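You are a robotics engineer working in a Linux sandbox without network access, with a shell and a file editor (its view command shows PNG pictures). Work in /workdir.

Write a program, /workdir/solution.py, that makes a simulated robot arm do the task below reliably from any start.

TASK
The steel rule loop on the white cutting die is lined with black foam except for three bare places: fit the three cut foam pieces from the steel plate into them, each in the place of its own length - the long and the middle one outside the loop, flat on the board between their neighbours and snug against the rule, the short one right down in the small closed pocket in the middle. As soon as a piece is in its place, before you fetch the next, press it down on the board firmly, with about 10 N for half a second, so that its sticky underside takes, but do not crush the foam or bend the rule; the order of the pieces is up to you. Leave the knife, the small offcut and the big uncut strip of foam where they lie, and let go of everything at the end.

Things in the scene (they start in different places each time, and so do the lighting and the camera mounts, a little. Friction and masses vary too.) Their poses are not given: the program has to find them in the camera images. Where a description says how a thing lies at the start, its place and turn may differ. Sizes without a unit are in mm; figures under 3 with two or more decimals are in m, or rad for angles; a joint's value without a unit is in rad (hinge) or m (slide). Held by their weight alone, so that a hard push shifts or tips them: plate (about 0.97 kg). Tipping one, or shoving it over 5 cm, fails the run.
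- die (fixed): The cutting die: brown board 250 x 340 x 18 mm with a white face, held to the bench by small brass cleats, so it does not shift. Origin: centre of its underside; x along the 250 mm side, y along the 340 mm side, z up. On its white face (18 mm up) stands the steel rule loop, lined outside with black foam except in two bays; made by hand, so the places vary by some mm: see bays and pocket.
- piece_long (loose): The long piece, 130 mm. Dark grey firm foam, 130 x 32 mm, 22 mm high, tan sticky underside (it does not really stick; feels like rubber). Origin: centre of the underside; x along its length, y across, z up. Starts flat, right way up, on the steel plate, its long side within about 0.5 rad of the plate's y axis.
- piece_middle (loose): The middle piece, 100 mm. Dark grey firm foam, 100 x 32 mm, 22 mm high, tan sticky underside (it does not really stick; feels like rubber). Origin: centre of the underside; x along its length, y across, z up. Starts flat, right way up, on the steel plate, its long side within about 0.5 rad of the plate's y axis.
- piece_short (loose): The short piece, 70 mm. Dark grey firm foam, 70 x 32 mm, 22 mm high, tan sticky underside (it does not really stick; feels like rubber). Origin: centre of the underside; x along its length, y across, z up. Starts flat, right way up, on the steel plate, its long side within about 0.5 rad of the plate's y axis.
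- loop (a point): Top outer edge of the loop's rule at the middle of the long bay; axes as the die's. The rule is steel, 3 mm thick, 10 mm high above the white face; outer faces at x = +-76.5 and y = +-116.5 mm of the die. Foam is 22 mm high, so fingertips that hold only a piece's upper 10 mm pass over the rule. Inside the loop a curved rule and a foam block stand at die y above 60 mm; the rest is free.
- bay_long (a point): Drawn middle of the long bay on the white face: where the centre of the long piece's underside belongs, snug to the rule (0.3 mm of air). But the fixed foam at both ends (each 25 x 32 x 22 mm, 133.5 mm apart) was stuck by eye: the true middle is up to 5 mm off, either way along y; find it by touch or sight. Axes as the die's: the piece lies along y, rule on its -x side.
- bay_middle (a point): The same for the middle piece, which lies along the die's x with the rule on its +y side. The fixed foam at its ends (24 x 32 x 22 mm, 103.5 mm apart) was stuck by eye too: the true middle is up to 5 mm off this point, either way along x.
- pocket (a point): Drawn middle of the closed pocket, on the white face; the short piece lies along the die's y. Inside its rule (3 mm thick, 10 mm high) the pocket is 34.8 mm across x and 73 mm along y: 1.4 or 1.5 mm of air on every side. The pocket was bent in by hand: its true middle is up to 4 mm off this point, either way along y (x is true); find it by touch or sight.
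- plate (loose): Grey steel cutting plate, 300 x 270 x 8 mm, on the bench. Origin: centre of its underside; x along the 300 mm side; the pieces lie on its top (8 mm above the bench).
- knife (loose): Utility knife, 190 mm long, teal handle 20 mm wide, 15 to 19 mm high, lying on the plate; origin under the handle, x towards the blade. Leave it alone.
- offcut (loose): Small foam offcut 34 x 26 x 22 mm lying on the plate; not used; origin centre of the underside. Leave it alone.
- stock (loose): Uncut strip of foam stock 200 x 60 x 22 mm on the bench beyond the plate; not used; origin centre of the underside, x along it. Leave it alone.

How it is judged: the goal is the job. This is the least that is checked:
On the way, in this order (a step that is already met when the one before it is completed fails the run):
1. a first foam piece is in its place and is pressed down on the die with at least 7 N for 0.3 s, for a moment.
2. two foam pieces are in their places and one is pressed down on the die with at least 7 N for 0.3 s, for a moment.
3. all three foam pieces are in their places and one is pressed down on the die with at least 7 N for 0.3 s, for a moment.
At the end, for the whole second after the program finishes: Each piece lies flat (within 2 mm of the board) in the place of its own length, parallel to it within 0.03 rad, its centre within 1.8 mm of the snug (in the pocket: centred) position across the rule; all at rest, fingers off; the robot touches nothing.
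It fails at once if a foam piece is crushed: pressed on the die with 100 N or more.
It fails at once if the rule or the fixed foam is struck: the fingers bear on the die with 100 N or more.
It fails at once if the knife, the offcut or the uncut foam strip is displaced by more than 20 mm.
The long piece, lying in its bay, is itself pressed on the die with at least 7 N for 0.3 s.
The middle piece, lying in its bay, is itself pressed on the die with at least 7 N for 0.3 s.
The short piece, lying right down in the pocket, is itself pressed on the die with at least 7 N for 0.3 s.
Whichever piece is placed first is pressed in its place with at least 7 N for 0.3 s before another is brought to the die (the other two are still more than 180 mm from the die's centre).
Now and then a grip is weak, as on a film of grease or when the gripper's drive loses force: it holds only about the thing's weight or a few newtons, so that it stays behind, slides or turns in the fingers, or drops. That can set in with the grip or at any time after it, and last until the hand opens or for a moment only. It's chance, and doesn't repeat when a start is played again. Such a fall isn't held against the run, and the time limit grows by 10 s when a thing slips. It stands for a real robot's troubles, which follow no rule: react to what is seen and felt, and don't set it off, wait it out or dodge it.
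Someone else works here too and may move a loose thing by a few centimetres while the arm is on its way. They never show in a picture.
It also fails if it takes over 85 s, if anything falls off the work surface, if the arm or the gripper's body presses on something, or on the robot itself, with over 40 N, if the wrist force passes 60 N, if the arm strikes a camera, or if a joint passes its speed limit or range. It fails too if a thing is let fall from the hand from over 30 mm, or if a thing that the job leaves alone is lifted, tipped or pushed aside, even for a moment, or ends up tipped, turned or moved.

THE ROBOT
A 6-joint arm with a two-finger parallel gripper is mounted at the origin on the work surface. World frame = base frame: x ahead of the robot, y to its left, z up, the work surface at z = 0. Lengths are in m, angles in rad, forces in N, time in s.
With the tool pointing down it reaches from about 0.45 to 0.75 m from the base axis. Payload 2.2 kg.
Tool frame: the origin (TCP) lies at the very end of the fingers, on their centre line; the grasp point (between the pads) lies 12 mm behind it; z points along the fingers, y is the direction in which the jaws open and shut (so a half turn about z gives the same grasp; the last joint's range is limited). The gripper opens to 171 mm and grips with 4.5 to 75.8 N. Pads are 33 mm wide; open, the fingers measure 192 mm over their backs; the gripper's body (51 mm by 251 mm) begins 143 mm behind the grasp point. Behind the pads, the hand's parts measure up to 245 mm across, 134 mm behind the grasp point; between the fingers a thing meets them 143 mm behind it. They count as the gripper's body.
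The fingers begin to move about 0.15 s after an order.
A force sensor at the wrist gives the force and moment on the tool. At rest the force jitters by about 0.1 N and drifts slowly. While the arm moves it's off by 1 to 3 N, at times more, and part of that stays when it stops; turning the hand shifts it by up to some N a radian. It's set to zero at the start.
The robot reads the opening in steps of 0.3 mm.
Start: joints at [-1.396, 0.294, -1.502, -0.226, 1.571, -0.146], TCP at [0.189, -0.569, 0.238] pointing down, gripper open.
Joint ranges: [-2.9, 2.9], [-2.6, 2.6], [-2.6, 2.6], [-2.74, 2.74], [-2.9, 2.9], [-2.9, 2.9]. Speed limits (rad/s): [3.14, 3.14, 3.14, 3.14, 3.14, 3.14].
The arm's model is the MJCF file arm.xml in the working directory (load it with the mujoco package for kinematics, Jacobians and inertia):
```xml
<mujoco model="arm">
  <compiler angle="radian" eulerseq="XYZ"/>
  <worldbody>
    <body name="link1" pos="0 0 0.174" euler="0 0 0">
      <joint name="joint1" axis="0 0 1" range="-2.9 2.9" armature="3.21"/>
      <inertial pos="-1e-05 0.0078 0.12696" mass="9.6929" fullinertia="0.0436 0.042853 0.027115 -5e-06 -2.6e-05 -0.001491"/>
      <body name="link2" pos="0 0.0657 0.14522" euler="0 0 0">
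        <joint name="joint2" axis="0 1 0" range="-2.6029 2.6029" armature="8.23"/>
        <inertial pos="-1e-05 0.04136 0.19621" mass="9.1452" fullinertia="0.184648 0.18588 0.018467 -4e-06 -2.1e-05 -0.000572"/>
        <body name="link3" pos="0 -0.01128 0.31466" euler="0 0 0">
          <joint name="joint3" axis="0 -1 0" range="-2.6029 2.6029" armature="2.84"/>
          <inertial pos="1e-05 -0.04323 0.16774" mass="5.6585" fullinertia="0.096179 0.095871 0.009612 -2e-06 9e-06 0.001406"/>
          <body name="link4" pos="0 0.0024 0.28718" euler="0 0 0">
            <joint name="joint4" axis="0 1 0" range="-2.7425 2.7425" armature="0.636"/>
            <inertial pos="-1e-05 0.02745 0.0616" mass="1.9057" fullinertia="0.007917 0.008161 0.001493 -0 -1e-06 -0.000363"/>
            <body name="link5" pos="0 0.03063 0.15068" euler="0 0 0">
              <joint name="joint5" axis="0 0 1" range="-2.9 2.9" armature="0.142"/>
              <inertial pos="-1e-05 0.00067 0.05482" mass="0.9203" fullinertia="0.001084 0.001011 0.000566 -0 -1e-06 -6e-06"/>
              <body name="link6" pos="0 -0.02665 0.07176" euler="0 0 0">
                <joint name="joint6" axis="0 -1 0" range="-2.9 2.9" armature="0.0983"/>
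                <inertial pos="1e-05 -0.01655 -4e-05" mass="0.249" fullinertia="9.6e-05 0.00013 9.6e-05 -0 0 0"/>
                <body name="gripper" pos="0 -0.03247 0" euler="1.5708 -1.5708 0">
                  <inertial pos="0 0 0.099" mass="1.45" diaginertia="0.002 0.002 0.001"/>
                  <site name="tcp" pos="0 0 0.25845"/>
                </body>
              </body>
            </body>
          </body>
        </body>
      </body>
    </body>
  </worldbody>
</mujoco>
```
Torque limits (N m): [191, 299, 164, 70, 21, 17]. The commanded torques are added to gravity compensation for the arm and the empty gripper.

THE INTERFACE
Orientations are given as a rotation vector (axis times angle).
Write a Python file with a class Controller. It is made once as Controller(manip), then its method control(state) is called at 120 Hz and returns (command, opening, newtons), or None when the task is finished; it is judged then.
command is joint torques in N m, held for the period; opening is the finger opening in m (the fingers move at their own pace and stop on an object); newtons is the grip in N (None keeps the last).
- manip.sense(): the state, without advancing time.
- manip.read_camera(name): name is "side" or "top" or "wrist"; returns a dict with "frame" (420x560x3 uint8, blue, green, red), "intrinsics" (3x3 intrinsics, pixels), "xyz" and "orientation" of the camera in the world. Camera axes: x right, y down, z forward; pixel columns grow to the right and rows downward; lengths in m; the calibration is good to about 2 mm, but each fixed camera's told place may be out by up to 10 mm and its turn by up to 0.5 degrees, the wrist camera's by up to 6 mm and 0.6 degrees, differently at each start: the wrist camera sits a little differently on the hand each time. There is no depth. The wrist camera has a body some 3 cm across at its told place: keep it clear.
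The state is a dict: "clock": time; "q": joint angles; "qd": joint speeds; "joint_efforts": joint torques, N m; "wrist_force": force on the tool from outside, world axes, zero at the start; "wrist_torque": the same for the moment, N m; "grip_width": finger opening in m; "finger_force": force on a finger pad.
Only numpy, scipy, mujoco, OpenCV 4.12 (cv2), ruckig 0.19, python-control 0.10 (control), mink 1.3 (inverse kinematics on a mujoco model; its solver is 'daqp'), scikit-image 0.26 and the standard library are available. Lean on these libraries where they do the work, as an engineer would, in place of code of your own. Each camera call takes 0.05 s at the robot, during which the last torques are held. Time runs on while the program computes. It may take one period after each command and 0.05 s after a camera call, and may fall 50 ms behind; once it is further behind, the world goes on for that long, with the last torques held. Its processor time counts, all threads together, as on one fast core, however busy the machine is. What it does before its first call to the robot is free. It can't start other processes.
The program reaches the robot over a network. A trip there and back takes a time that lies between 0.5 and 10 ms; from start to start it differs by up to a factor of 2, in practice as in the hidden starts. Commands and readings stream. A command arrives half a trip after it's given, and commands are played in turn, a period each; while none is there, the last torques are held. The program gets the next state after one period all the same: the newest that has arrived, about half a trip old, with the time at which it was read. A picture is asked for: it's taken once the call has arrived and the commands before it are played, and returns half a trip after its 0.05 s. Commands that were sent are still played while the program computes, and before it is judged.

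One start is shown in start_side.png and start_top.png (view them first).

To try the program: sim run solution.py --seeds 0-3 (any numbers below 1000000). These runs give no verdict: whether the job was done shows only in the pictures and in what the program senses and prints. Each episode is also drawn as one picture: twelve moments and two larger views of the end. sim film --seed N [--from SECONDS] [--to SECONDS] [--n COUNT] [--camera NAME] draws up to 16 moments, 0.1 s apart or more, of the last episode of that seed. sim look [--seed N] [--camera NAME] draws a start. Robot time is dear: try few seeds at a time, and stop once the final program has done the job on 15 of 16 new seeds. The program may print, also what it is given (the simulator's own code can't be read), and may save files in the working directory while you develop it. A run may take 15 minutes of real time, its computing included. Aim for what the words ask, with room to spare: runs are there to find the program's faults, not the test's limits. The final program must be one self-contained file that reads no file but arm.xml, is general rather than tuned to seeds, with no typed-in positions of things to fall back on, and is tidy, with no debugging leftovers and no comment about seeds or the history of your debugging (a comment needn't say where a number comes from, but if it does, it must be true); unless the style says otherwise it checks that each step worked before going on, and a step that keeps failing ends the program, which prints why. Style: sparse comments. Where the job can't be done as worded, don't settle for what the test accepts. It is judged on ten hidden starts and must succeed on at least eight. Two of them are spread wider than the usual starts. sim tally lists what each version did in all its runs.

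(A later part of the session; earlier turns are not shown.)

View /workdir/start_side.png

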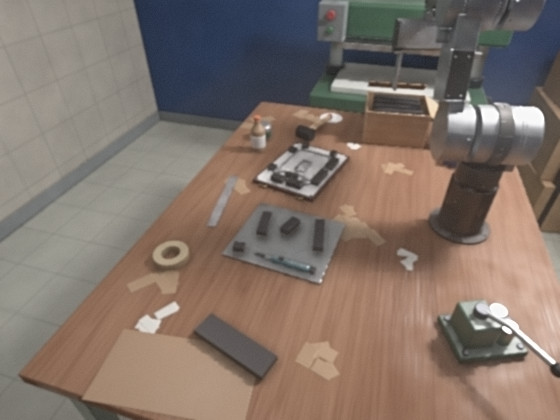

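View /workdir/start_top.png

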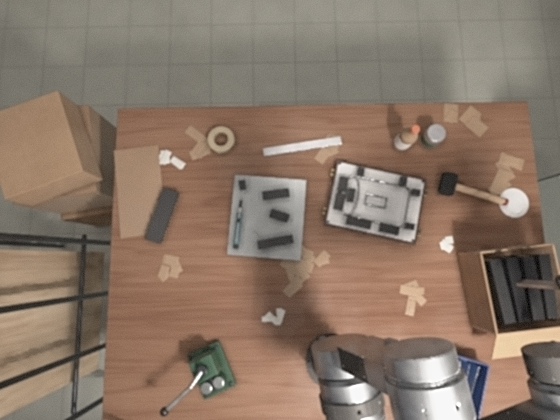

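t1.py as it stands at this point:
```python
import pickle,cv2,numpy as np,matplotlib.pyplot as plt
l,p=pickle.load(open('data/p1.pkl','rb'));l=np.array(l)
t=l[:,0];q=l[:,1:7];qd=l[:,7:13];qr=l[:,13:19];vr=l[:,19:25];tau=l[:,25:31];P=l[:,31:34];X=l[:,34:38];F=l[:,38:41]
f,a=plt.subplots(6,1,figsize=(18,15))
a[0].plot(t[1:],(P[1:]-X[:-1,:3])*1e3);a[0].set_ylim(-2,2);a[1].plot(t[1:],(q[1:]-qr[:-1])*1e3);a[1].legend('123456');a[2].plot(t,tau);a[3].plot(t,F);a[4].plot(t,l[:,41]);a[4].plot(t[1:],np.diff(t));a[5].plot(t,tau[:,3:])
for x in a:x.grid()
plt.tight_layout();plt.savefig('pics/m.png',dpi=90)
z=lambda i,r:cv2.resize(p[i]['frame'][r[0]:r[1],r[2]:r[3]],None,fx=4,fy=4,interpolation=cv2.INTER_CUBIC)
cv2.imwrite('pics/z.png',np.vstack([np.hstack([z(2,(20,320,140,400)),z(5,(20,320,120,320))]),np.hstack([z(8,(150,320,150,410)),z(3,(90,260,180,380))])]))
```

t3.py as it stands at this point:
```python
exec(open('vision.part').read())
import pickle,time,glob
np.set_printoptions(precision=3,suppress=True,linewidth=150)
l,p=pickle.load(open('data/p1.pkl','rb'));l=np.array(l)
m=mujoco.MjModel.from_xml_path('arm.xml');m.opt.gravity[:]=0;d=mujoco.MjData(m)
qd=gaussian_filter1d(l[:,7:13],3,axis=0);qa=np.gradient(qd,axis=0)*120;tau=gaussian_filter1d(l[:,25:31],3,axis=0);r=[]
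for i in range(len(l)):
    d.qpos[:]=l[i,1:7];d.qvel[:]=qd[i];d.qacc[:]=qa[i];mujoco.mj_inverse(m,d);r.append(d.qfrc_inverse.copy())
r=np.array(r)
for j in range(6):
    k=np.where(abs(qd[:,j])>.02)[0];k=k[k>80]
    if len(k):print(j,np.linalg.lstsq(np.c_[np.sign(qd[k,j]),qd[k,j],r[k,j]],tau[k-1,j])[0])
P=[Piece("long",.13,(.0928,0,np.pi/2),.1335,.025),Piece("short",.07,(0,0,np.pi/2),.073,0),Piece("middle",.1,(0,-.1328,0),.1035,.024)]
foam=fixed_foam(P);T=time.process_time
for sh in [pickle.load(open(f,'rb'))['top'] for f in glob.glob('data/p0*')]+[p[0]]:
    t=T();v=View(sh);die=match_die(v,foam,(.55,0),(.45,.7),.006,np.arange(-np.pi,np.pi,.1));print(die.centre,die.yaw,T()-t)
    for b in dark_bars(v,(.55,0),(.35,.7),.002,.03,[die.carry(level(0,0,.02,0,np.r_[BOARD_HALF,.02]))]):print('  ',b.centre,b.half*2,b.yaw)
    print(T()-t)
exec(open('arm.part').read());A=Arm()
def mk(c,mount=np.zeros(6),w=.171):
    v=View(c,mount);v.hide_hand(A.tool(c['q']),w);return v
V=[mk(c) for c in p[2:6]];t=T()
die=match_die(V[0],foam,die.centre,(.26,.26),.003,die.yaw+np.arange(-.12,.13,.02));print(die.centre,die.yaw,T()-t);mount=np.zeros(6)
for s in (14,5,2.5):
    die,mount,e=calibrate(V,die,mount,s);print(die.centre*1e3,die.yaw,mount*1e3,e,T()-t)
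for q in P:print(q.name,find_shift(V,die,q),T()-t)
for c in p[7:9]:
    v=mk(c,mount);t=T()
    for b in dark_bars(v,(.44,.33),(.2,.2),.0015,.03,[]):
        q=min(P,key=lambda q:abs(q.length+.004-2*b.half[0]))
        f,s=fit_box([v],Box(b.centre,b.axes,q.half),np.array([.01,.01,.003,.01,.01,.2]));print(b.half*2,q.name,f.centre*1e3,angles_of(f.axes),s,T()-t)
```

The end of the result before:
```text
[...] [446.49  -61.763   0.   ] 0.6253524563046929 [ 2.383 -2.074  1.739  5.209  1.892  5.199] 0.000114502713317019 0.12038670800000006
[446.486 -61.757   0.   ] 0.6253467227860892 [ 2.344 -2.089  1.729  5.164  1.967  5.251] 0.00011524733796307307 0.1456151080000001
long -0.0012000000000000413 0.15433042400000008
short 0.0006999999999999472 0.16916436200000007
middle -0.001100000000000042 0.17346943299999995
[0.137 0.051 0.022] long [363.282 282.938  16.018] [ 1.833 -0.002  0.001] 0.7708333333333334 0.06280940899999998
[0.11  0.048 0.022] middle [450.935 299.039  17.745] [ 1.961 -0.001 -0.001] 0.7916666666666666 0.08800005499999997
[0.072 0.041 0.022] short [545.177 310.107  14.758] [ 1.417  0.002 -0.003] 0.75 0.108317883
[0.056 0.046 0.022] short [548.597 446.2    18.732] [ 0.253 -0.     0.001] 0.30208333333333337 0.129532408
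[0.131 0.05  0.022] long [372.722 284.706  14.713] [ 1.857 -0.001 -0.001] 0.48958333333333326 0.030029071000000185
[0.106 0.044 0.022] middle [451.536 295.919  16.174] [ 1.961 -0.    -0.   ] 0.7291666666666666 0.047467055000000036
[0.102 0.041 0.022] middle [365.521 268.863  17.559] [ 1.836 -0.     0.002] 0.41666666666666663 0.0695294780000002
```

```bash
cd /workdir; cat > draw.py <<'E'
def draw(v,boxes,S=4,size=(220,220)):
    c=v.project(boxes[-1].centre);o=(c-np.array(size)/2).round()
    im=cv2.warpAffine(np.clip(v.bright*1.4,0,255).astype('u1'),np.array([[S,0,-o[0]*S],[0,S,-o[1]*S]]),(size[0]*S,size[1]*S),flags=cv2.INTER_CUBIC);im=cv2.cvtColor(im,8)
    for b,col in zip(boxes[::-1],[(0,0,255),(255,0,0)]):
        for u in v.project(b.corners()):cv2.circle(im,tuple(((u-o)*S).round().astype(int)),3,col,1)
    for pts,f,n,vis,g in outline(v,boxes[-1],3):
        for u in f[g]:cv2.circle(im,tuple(((u-o)*S).round().astype(int)),1,(0,255,0),-1)
    return im
E
cat >> t3.py <<'E'
exec(open('draw.py').read());out=[]
for c in p[7:9]:
    v=mk(c,mount)
    for b in dark_bars(v,(.44,.33),(.2,.2),.0015,.03,[])[:3]:
        q=min(P,key=lambda q:abs(q.length+.004-2*b.half[0]))
        f,s=fit_box([v],Box(b.centre,b.axes,q.half),np.array([.01,.01,.0003,.01,.01,.2]));out.append(draw(v,[b,f],4,(160,170)));print(f.centre*1e3,s)
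cv2.imwrite('pics/m.png',np.vstack([np.hstack(out[:3]),np.hstack(out[3:])]))
E
python t3.py | tail -6
```

View /workdir/pics/m.png

```text
[364.556 283.407  18.948] 0.7291666666666667
[451.139 299.275  18.974] 0.8020833333333334
[544.487 311.167  18.958] 0.7083333333333334
[373.538 284.843  19.011] 0.45833333333333337
[451.512 296.233  18.971] 0.875
[367.803 270.221  19.003] 0.5208333333333333
```

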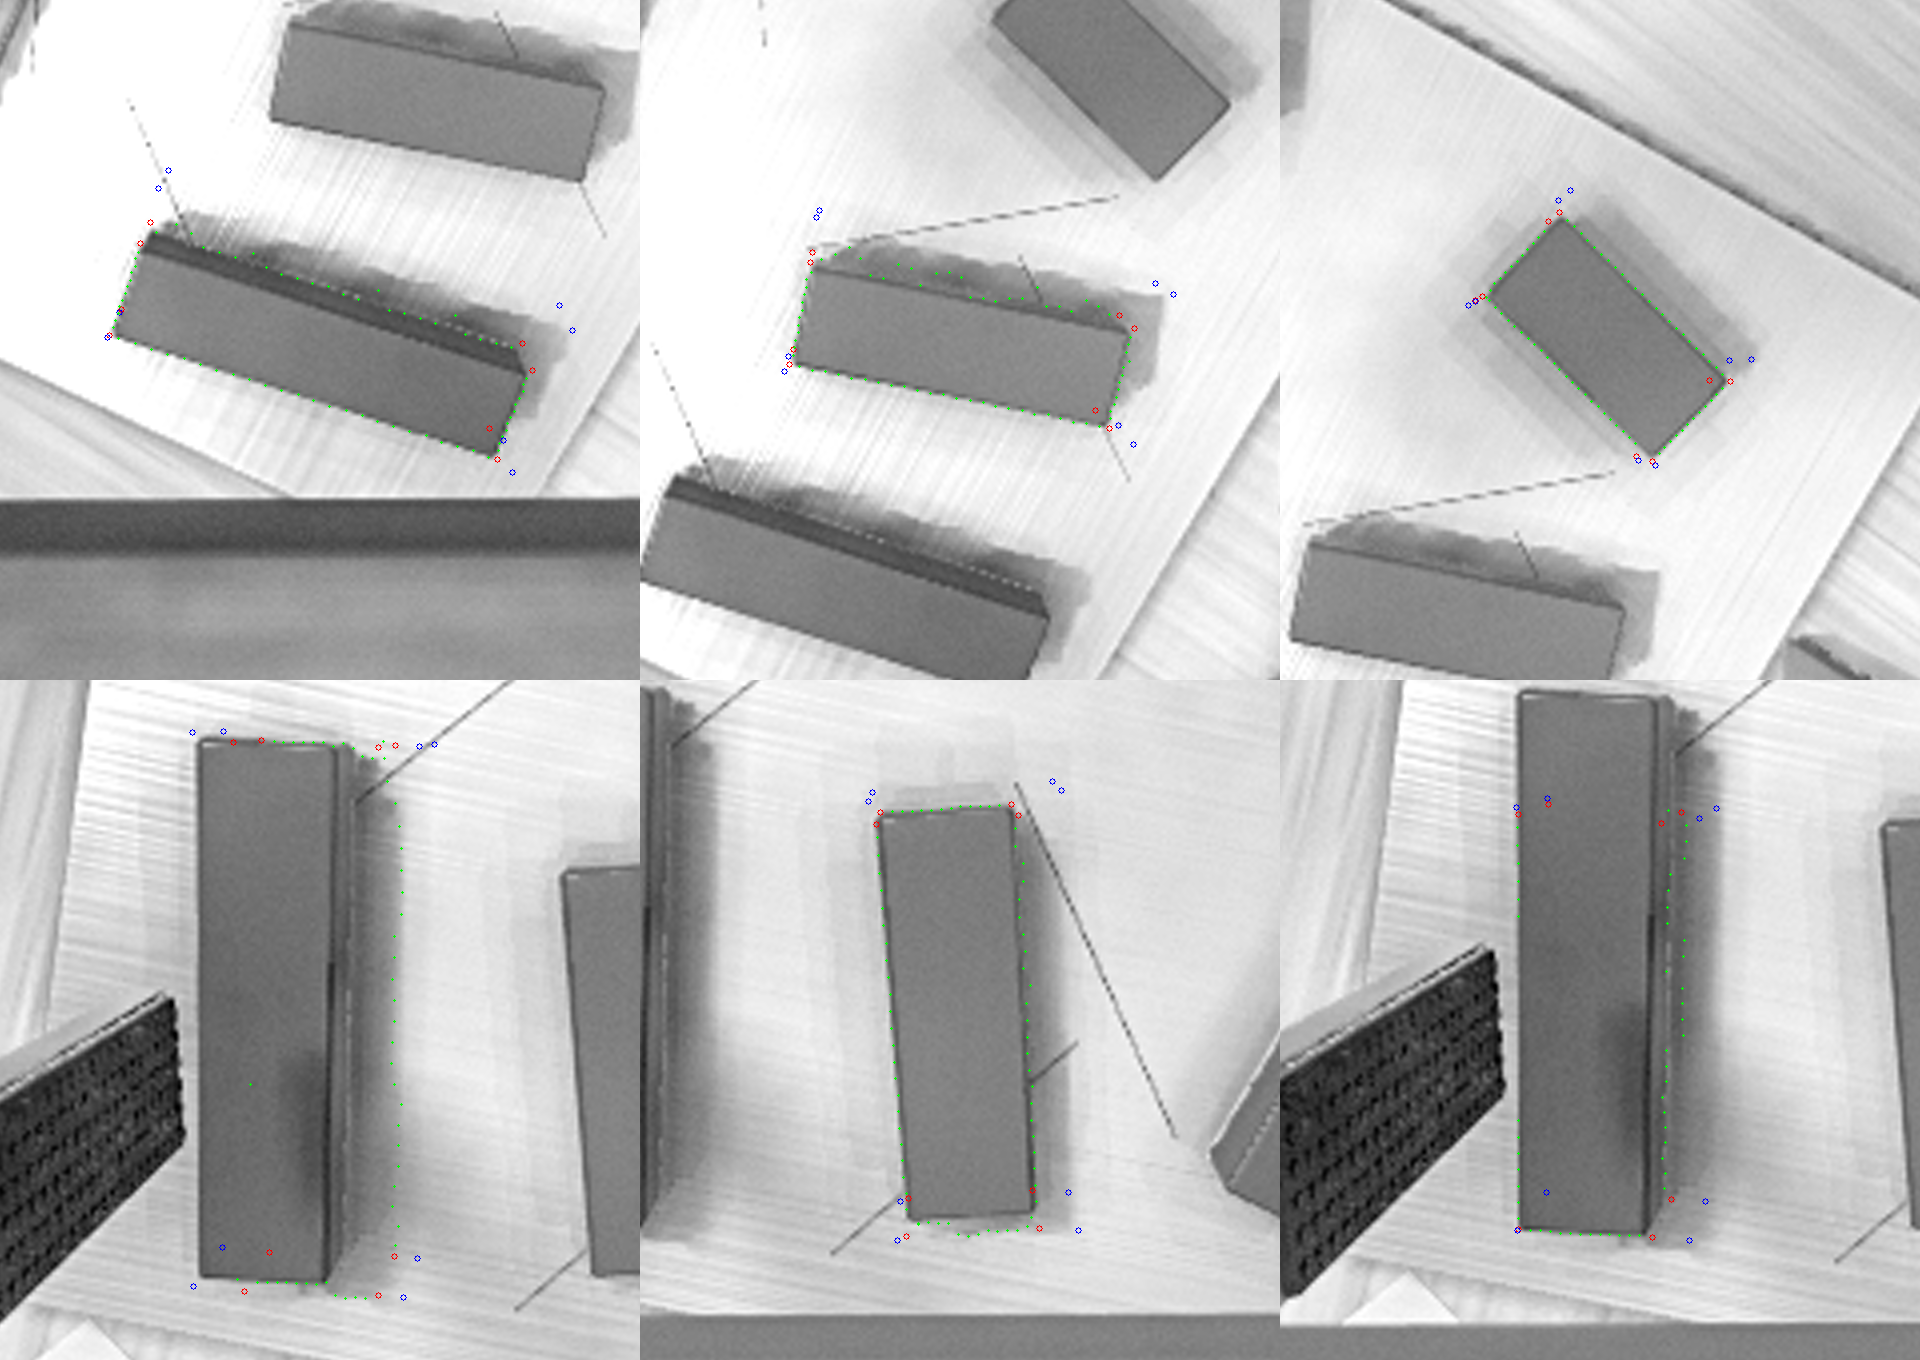

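```bash
cd /workdir; python - <<'E'
s=open('vision.part').read()
s=s[:s.index('def outline')]+'''def search_box(view, guess, reach, yaws, step):
    """Slide and turn a box in the plane of its top until that face best fits a plain, dark, sharp-edged patch."""
    a, b = np.round(guess.half[:2] / step).astype(int)
    n = int(reach / step)
    middle = np.array([a + n + 2, b + n + 2])
    layers = np.dstack([np.log(view.bright + 20), view.clear.astype(np.float32), 2 * view.bright - view.white])

    def mean(image, size, dx=0, dy=0):
        x, y = middle + (dx, dy)
        return cv2.blur(image, (int(size[0]) | 1, int(size[1]) | 1))[y - n:y + n + 1, x - n:x + n + 1]

    best = (-np.inf, guess)
    for yaw in yaws:
        box = guess.moved([0, 0, 0, 0, 0, yaw])
        origin = view.camera.local(box.world([*(-middle * step), box.half[2]]))
        warp = view.K @ np.c_[view.camera.axes.T @ box.axes[:, :2] * step, origin]
        image, clear, shade = cv2.split(cv2.warpPerspective(layers, warp, tuple(2 * middle + 1),
                                                            flags=cv2.WARP_INVERSE_MAP | cv2.INTER_LINEAR))
        across = np.tanh(cv2.blur(cv2.Sobel(image, -1, 1, 0), (1, 5)) / 0.6) * clear
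        down = np.tanh(cv2.blur(cv2.Sobel(image, -1, 0, 1), (5, 1)) / 0.6) * clear
        sides = [mean(np.maximum(s * across, -0.5 * s * across), (1, 2 * b - 3), dx=s * a) for s in (-1, 1)]
        sides += [mean(np.maximum(s * down, -0.5 * s * down), (2 * a - 3, 1), dy=s * b) for s in (-1, 1)]
        unlike = across ** 2 + down ** 2 + np.maximum(shade - 100, 0) * clear / 150
        score = np.sqrt(np.maximum(sides, 0)).mean(axis=0) - mean(unlike, (2 * a - 5, 2 * b - 5))
        _, top, _, (x, y) = cv2.minMaxLoc(score)
        if top > best[0]:
            best = (top, box.moved([(x - n) * step, (y - n) * step, 0, 0, 0, 0]))
    return best[1]


def outline(view, box, span):
    """Edge points found along the four sides of a box's top."""
    for axis, side in product((0, 1), (-1, 1)):
        points = np.tile(box.half, (30 if axis else 14, 1))
        points[:, axis] *= side
        points[:, 1 - axis] = np.linspace(-1, 1, len(points)) * (box.half[1 - axis] - 0.003)
        yield (points, *find_edge(view, view.bright, box.world(points), side * box.axes[:, axis], span, 0.03))


def fit_box(views, start, slack, spans=(2, 1.5)):
    """Fit a box to its edges, straying about `slack` from the start; also rate the fit from 0 to 1."""
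    x = np.zeros(6)
    for span in spans:
        edges = [(view, points[good], found[good], normal) for view in views
                 for points, found, normal, _, good in outline(view, start.moved(x * slack), span)]

        def misses(x):
            box = start.moved(x * slack)
            off = [(view.project(box.world(points)) - found) @ normal for view, points, found, normal in edges]
            return np.concatenate([x] + [e / (1 + (4 * e / span) ** 2) ** 0.35 for e in off])

        x = least_squares(misses, x, method="lm", ftol=1e-3, max_nfev=70).x
    box = start.moved(x * slack)
    shares = [(good & (np.abs((view.project(box.world(points)) - found) @ normal) < 0.8)).sum() / visible.sum()
              for view in views for points, found, normal, visible, good in outline(view, box, 2)
              if visible.sum() > 4]
    return box, (2 * np.mean(shares) + min(shares)) / 3 if len(shares) >= 3 else 0.0


'''
open('vision.part','w').write(s)
t=open('t3.py').read()
t=t[:t.index('for c in p[7:9]')]+'''
exec(open('draw.py').read());out=[]
for c in p[7:9]:
    v=mk(c,mount)
    for q,g in zip(P,[(.361,.291,1.84),(.543,.318,1.46),(.447,.306,1.96)]):
        t=T();b=search_box(v,level(g[0],g[1],.019,g[2],q.half),.09,np.arange(-.6,.6,.03),.001)
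        f,s=fit_box([v],b,np.array([.01,.01,.0003,.01,.01,.2]));print(f.centre*1e3,f.yaw,s,T()-t);out.append(draw(v,[b,f],4,(160,170)))
cv2.imwrite('pics/m.png',np.vstack([np.hstack(out[:3]),np.hstack(out[3:])]))
'''
open('t3.py','w').write(t)
E
python t3.py | tail -6
```

```text
[364.665 283.262  18.956] 1.830883932985567 0.5817460317460318 0.2014621780000001
[544.587 311.149  18.945] 1.4155175487577878 1.0 0.17734941599999976
[450.985 299.236  18.963] 1.9681882140783902 0.9047619047619048 0.17499392200000008
[363.603 282.913  18.935] 1.832568306089708 0.46491228070175444 0.20307302900000002
[444.902 312.47   18.979] 1.964059851914877 0.45 0.15143758000000007
[450.491 298.755  18.925] 1.9611339193909465 0.557142857142857 0.22953381700000008
```

```bash
cd /workdir; sed -i 's/^FRICTION.*/FRICTION = np.array([1.2, 2.7, 1.5, 0.6, 0.1, 0.12])\nDAMPING = np.array([1.2, 3.5, 1.8, 0.45, 0.1, 0.1])\n# How far a fitted piece may stray from a guess: shifts in m, then turns in rad.\nFLAT = np.array([0.005, 0.005, 0.0001, 0.001, 0.001, 0.1])\nHELD = np.array([0.005, 0.001, 0.0005, 0.001, 0.01, 0.02])\nFREE = np.array([0.01, 0.01, 0.01, 0.15, 0.15, 0.1])/' vision.part
python - <<'E'
s=open('vision.part').read()
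s=s.replace('''0, 0, 0, 0]))
    return best[1]
''','''0, 0, 0, 0]))
    return best
''').replace("combinations, product","permutations, product").replace("    seen: Box = None\n","    seen: Box = None\n    astray: bool = False  # may no longer lie flat on the plate\n")
open('vision.part','w').write(s)
E
cat > task.part <<'E'
class Controller:
    def __init__(self, manip):
        cv2.setNumThreads(1)
        self.manip, self.arm = manip, Arm()
        self.pieces = [Piece("short", 0.070, (0, 0, np.pi / 2), 0.073, 0),
                       Piece("long", 0.130, (0.0928, 0, np.pi / 2), 0.1335, 0.025),
                       Piece("middle", 0.100, (0, -0.1328, 0), 0.1035, 0.024)]
        self.state = self.die = None
        self.mount, self.force = np.zeros(6), np.zeros(3)
        self.opening = STRADDLE
        self.script = self.job()

    def control(self, state):
        if self.state is None:
            self.arm.start(state["q"])
        self.state = state
        self.force += 0.35 * (state["wrist_force"] - self.force)
        try:
            next(self.script)
            return self.arm.torque(self.state), self.opening, GRIP_N
        except StopIteration:
            self.say("done: all three pieces are in place and pressed")
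        except Failure as why:
            self.say(f"stopped: {why}")
        return None

    def say(self, text):
        print(f"{self.state['clock']:5.1f} s  {text}")

    def job(self):
        self.overview()
        yield
        yield from self.survey()
        for piece in self.pieces:
            yield from self.install(piece)
        yield from self.inspect()

    def wait(self, seconds):
        for _ in range(round(seconds / DT)):
            yield

    def fingers(self, opening):
        self.opening = opening
        for _ in range(240):
            if abs(self.state["grip_width"] - opening) < 0.002:
                return
            yield
        raise Failure("the fingers are blocked")

    def holding(self):
        return self.opening == 0 and self.state["grip_width"] > 0.018

    def tare(self):
        yield from self.wait(0.1)
        readings = []
        for _ in range(12):
            readings.append(self.state["wrist_force"])
            yield
        return np.mean(readings, axis=0)

    def pushed(self, zero, direction, newtons):
        return lambda: (self.force - zero) @ direction > newtons

    def tool(self):
        return self.arm.tool(self.state["q"])

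    def look(self):
        yield from self.wait(0.2)
        view = View(self.manip.read_camera("wrist"), self.mount)
        self.state = self.manip.sense()
        view.hide_hand(self.tool(), self.state["grip_width"])
        yield
        return view

    def place(self, piece):
        return self.die.carry(piece.place())

    def obstacles(self, piece):
        return ([self.die.carry(box) for box in fixed_foam(self.pieces)]
                + [other.seen for other in self.pieces if other is not piece])

    def overview(self):
        view = View(self.manip.read_camera("top"))
        workspace = (0.55, 0), (0.45, 0.75)
        self.die = match_die(view, fixed_foam(self.pieces), *workspace, 0.006, np.arange(-np.pi, np.pi, 0.1))
        board = self.die.carry(level(0, 0, FOAM_Z / 2, 0, np.r_[BOARD_HALF, FOAM_Z / 2]))
        bars = dark_bars(view, *workspace, 0.002, PLATE_Z + HEIGHT, [board])[:16]
        if len(bars) < 3:
            raise Failure("the three pieces are not in the top picture")

        def mismatch(trio):
            sizes = sum(np.abs(bar.half - piece.half - [0.003, 0.003, 0]).sum() for bar, piece in zip(trio, self.pieces))
            return sizes + 0.3 * max(0.25, np.linalg.norm(np.ptp([bar.centre for bar in trio], axis=0)))

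        for piece, bar in zip(self.pieces, min(permutations(bars, 3), key=mismatch)):
            piece.seen = Box(bar.centre, bar.axes, piece.half)

    def survey(self):
        views = []
        frame = self.die if abs(self.die.yaw) < np.pi / 2 else self.die.moved([0, 0, 0, 0, 0, np.pi])
        for lift in (0, 0.04):
            for x, y, z, yaw in ((0, -0.01, 0.16, -np.pi / 2), (-0.04, -0.02, 0.08, 0), (0.04, -0.04, 0.09, np.pi / 2)):
                yield from self.arm.move(self.arm.lookout(frame.world([x, y, 0]), z + lift, frame.yaw + yaw))
                views.append((yield from self.look()))
            self.die = match_die(views[0], fixed_foam(self.pieces), self.die.centre, (0.26, 0.26), 0.003,
                                 self.die.yaw + np.arange(-0.12, 0.13, 0.02))
            for span in (14, 5, 2.5):
                yield from self.wait(0.03)
                self.die, self.mount, error = calibrate(views, self.die, self.mount, span)
            if error < 0.0004:
                break
        else:
            raise Failure("the views of the die disagree")
        for piece in self.pieces:
            piece.shift = find_shift(views, self.die, piece)
            yield
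        self.say(f"die fitted to {1000 * error:.2f} mm; places off their drawing by "
                 + ", ".join(f"{1000 * piece.shift:.1f}" for piece in self.pieces) + " mm")

    def install(self, piece):
        for _ in range(5):
            try:
                yield from self.find(piece)
                if not self.in_place(piece):
                    held = yield from self.pick(piece)
                    held = yield from self.bring(piece, held)
                    yield from self.lay(piece, held)
                yield from self.press(piece)
                return
            except Failure as why:
                self.say(f"{piece.name} piece: {why}")
                yield from self.back_off(piece)
        raise Failure(f"the {piece.name} piece could not be fitted in five tries")

    def back_off(self, piece):
        zero = yield from self.tare()
        if self.holding():
            yield from self.arm.to_height(0.01, 0.03, self.pushed(zero, UP, 4))
            piece.seen = level(*self.arm.pose[:4], piece.half)
        yield from self.fingers(STRADDLE)
        yield from self.arm.to_height(max(self.arm.pose[2], CARRY_Z + 0.02))

    def look_down(self, box, z):
        ahead = self.arm.facing(level(*box.centre, box.yaw))
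        pose = self.arm.pose_for(Box(ahead.world([-0.065, 0, 0]), ahead.axes @ FLIP))
        yield from self.arm.move(self.arm.lookout(pose[:2], z, pose[3]))
        return (yield from self.look())

    def find(self, piece):
        """Locate a piece, ending with the open fingers just above it."""
        if piece.astray:
            yield from self.hunt(piece)
        for _ in range(3):
            above = yield from self.look_down(piece.seen, 0.1)
            _, box = search_box(above, piece.seen, 0.02 if piece.astray else 0.07, np.arange(-0.45, 0.46, 0.03), 0.001)
            yield from self.wait(0.03)
            box, rating = fit_box([above], box, FLAT)
            off_axis = np.linalg.norm(box.centre - piece.seen.centre)
            piece.seen = box
            if rating > 0.6 or off_axis < 0.012:
                break
        if rating < 0.55 and not piece.astray:
            piece.astray = True
            raise Failure("not where it was seen")
        yield from self.arm.move(self.grasp_pose(piece, 0.03))
        close = yield from self.look()
        if piece.astray:
            piece.seen, rating = fit_box([above, close], piece.seen, FREE, (4, 3, 2, 1.5))
        else:
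            piece.seen, rating = fit_box([close], piece.seen, FLAT)
        if rating < 0.35:
            raise Failure("it has moved")

    def grasp_pose(self, piece, above):
        """Across the piece, as near its middle as leaves room for the fingers."""
        box = self.arm.facing(piece.seen)
        top = HEIGHT / 2 - GRIP_DEPTH
        tips = np.array(list(product(np.linspace(-0.018, 0.018, 5), (-0.032, -0.024, 0.024, 0.032), [top])))
        obstacles = self.obstacles(piece)

        def cost(x):
            points = box.world(tips + [x, 0, 0])
            return abs(x) + sum((np.abs(other.local(points)) < other.half + 0.001).all(axis=1).sum()
                                for other in obstacles)

        x = min(np.linspace(-1, 1, 13) * (piece.length / 2 - 0.01), key=cost)
        return self.arm.pose_for(Box(box.world([x, 0, top + above]), box.axes @ FLIP))

    def hunt(self, piece):
        """Search widely, at every height it could rest at, for a piece that has gone astray."""
        view = yield from self.look_down(piece.seen, 0.17)
        for box in self.obstacles(piece):
            if np.all(np.abs(self.die.local(box.centre)[:2]) < BOARD_HALF):
                top = cv2.convexHull(view.project(box.corners()[1::2]).round().astype(np.int32))
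                cv2.polylines(view.clear, [top], True, 0, 3)
        found = []
        for z in (PLATE_Z / 2, FACE_Z + 0.002, FOAM_Z - 0.003):
            guess = level(*piece.seen.centre[:2], z + HEIGHT / 2, 0, piece.half)
            for yaws in np.linspace(0, np.pi, 80, endpoint=False).reshape(-1, 2):
                found.append(search_box(view, guess, 0.14, yaws, 0.002))
                yield
        score, box = max(found, key=lambda match: match[0])
        if score < 0.4:
            raise Failure("it is not in sight")
        piece.seen = box

    def misfit(self, piece):
        off = self.place(piece).relative(piece.seen)
        return np.r_[off.centre, (off.yaw + np.pi / 2) % np.pi - np.pi / 2]

    def in_place(self, piece):
        return np.all(np.abs(self.misfit(piece)) < [0.003, 0.0013 if piece.block else 0.0017, 0.003, 0.022])

    def pick(self, piece):
        zero = yield from self.tare()
        if (yield from self.arm.move(self.grasp_pose(piece, 0), 0.06, self.pushed(zero, UP, 5))):
            raise Failure("the fingers met something on the way down")
        box = self.arm.facing(piece.seen)
        along = self.tool().local(box.centre)[0]
        self.opening = 0
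        yield from self.wait(0.55)
        if abs(self.state["grip_width"] - WIDTH) > 0.004:
            self.opening, piece.astray = STRADDLE, True
            raise Failure(f"the fingers closed to {1000 * self.state['grip_width']:.0f} mm")
        return Box(np.array([along, 0, HEIGHT / 2 - GRIP_DEPTH]), FLIP, piece.half)

    def carry_to(self, piece, held, pose, speed):
        def slipped():
            piece.seen = self.tool().carry(held)
            return self.state["grip_width"] < WIDTH - 0.005

        piece.astray = True
        if (yield from self.arm.move(pose, speed, slipped)) or slipped():
            self.opening = STRADDLE
            raise Failure("it slipped out of the fingers")

    def pose_holding(self, held, target, offset=(0, 0, 0)):
        axes = target.axes @ held.axes.T
        return self.arm.pose_for(Box(target.centre + offset - axes @ held.centre, axes))

    def bring(self, piece, held):
        """Carry the piece to the die and measure, against the white face, how it sits in the fingers."""
        lifted = self.arm.pose.copy()
        lifted[2] = max(CARRY_Z, lifted[2] + 0.03)
        yield from self.carry_to(piece, held, lifted, 0.2)
        place = self.place(piece)
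        offset = UP * (CARRY_Z - place.centre[2]) + (0.042 * place.axes[:, 1] if piece.block else 0)
        yield from self.carry_to(piece, held, self.pose_holding(held, self.arm.facing(place), offset), 0.4)
        view = yield from self.look()
        tool = self.tool()
        _, box = search_box(view, tool.carry(held), 0.03, [0], 0.001)
        box = tool.carry(Box(np.r_[tool.local(box.centre)[0], held.centre[1:]], FLIP, piece.half))
        box, rating = fit_box([view], box, HELD)
        if rating > 0.55:
            held.centre[0] = tool.local(box.centre)[0]
        return held

    def lay(self, piece, held):
        place = self.place(piece)
        target, outward = self.arm.facing(place), -place.axes[:, 1]
        lip = HEIGHT if piece.block else RULE_Z - FACE_Z
        for along in (0, 0.002, -0.002, 0.004, -0.004):
            offset = along * place.axes[:, 0] + (0.0015 * outward if piece.block else 0)
            seat = self.pose_holding(held, target, offset)
            yield from self.carry_to(piece, held, self.pose_holding(held, target, offset + UP * (lip + 0.009)), 0.2)
            zero = yield from self.tare()
            touched = yield from self.arm.to_height(seat[2] + 0.001, 0.03, self.pushed(zero, UP, 3))
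            if self.arm.pose[2] - seat[2] < lip - 0.004:
                break
            self.say(f"{piece.name} piece: caught on the edge of its place")
            yield from self.arm.shift(0.005 * UP, 0.1)
        else:
            raise Failure("it does not go into its place")
        piece.shift += along
        if touched:
            yield from self.arm.shift(0.002 * UP, 0.03)
        if piece.block:
            zero = yield from self.tare()
            yield from self.arm.shift(-0.003 * outward, 0.005, self.pushed(zero, outward, 1.5))
        yield from self.arm.shift(-0.002 * UP, 0.008, self.pushed(zero, UP, 4))
        yield from self.carry_to(piece, held, self.arm.pose, 0.1)
        yield from self.fingers(STRADDLE)
        yield from self.arm.to_height(FOAM_Z + 0.014, 0.15)
        view = yield from self.look()
        _, box = search_box(view, self.place(piece), 0.006, np.arange(-0.06, 0.07, 0.02), 0.001)
        piece.seen, rating = fit_box([view], box, FLAT)
        if rating < 0.3 or not self.in_place(piece):
            raise Failure("it does not lie right in its place")

    def press(self, piece):
        box = self.arm.facing(level(*piece.seen.centre[:2], FOAM_Z + 0.014, piece.seen.yaw))
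        self.opening = POKE
        yield from self.arm.move(self.arm.pose_for(Box(box.centre, box.axes @ FLIP)), 0.1)
        yield from self.fingers(POKE)
        zero = yield from self.tare()
        if not (yield from self.arm.to_height(FOAM_Z + 0.002, 0.04, self.pushed(zero, UP, 4))):
            yield from self.arm.to_height(FOAM_Z - 0.004, 0.008, self.pushed(zero, UP, 3))
        pressed = []
        for _ in range(360):
            newtons = (self.force - zero)[2]
            pressed = pressed + [newtons] if abs(newtons - PRESS_N) < 1.5 else []
            if len(pressed) * DT > 0.55 or self.arm.pose[2] < FOAM_Z - 0.006:
                break
            self.arm.pose[2] += DT * np.clip(0.0006 * (newtons - PRESS_N), -0.005, 0.005)
            yield
        proud = self.tool().centre[2] - FOAM_Z
        yield from self.arm.to_height(CARRY_Z, 0.2)
        self.opening = STRADDLE
        if len(pressed) * DT < 0.5 or not -0.003 < proud < 0.001:
            piece.astray = True
            raise Failure(f"the press did not take ({newtons:.1f} N, top {1000 * proud:+.1f} mm)")
        self.say(f"{piece.name} piece pressed with {np.mean(pressed):.1f} N, top {1000 * proud:+.1f} mm")

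    def inspect(self):
        for _ in range(2):
            view = yield from self.look_down(self.die.moved([0.03, -0.05, 0, 0, 0, 0]), 0.12)
            wrong = []
            for piece in self.pieces:
                box, rating = fit_box([view], piece.seen, FLAT)
                if rating < 0.3:
                    wrong.append(piece)
                along, across, _, yaw = 1000 * self.misfit(piece)
                self.say(f"{piece.name} piece: {along:+.1f} mm along, {across:+.1f} mm across, {yaw:+.0f} mrad")
                yield
            if not wrong:
                return
            for piece in wrong:
                piece.astray = True
                yield from self.install(piece)
        raise Failure("a piece keeps showing out of place")
E
cat > dev.part <<'E'


import pickle, os, time
_C=Controller; _fit=fit_box; _search=search_box; _REC=[]; _V=View
class View(_V):
    def __init__(s,shot,*a):
        super().__init__(shot,*a); s.shot=shot; s.n=len(_VIEWS); _VIEWS.append(s)
_VIEWS=[]
def _b(b): return (b.centre,b.axes,b.half)
def fit_box(views,start,slack,*a):
    import sys
    r=_fit(views,start,slack,*a); who=sys._getframe(1).f_code.co_name
    _REC.append((who,[v.n for v in views],_b(start),_b(r[0]),r[1])); print('      fit',who,(r[0].centre*1e3).round(1),angles_of(r[0].axes).round(3),round(r[1],2)); return r
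class Controller(_C):
    def __init__(s,m): super().__init__(m); s.log=[]
    def control(s,st):
        try: r=super().control(st)
        except Exception:
            import traceback; print(traceback.format_exc()); r=None
        s.log.append(np.r_[st['clock'],s.arm.tool(st['q']).centre,s.arm.pose,st['wrist_force'],st['grip_width'],st['finger_force']])
        if r is None:
            key=int(abs(_VIEWS[0].told.centre[0])*1e6)
            pickle.dump(dict(log=np.array(s.log),rec=_REC,views=[(v.shot,_b(v.camera),v.clear) for v in _VIEWS],die=_b(s.die),mount=s.mount,shift=[p.shift for p in s.pieces]),open(f'/workdir/data/r_{key}.pkl','wb'));print('key',key,'mount',(s.mount*1e3).round(1),'die',s.die.centre.round(3),round(s.die.yaw,2))
        return r
E
cat > mk.sh <<'E'
cat vision.part arm.part task.part > solution.py; cat solution.py dev.part > dev.py
E
sh mk.sh; sim run dev.py --seeds 1
```

```text
seed 1: ran (24.55 s, 0.05 s of it while the program computed)
  peaks (forces smoothed over 0.04 s; joint_speed as a share of its limit): {'wrist_N': 11.96, 'joint_speed': 0.64}
  printed:
      5.3 s  die fitted to 0.12 mm; places off their drawing by 0.5, -1.1, -0.9 mm
          fit find [545.  310.6  19. ] [ 1.415 -0.     0.   ] 0.67
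          fit find [545.1 310.8  19. ] [ 1.419 -0.    -0.   ] 0.45
          fit bring [446.  -60.7  61.8] [ 2.2   -0.003  0.   ] 0.5
          fit lay [446.8 -61.   29. ] [ 2.2 -0.   0. ] 0.77
     16.6 s  short piece pressed with 10.4 N, top +0.0 mm
          fit find [363.1 283.5  19. ] [ 1.836 -0.    -0.   ] 0.49
     18.3 s  long piece: not where it was seen
          fit find [365. 280.  31.] [ 1.838 -0.     0.   ] 0.39
          fit find [366.6 282.2  28.2] [ 1.839  0.064 -0.314] 0.66
     23.2 s  stopped: the move is beyond the arm's reach
    key 353177 mount [ 2.5 -2.7  1.5  3.4  1.5  3.7] die [ 0.447 -0.062  0.   ] 0.63
seed 1 drawn, picture: /workdir/pics/film_4_1.png
1 run
```

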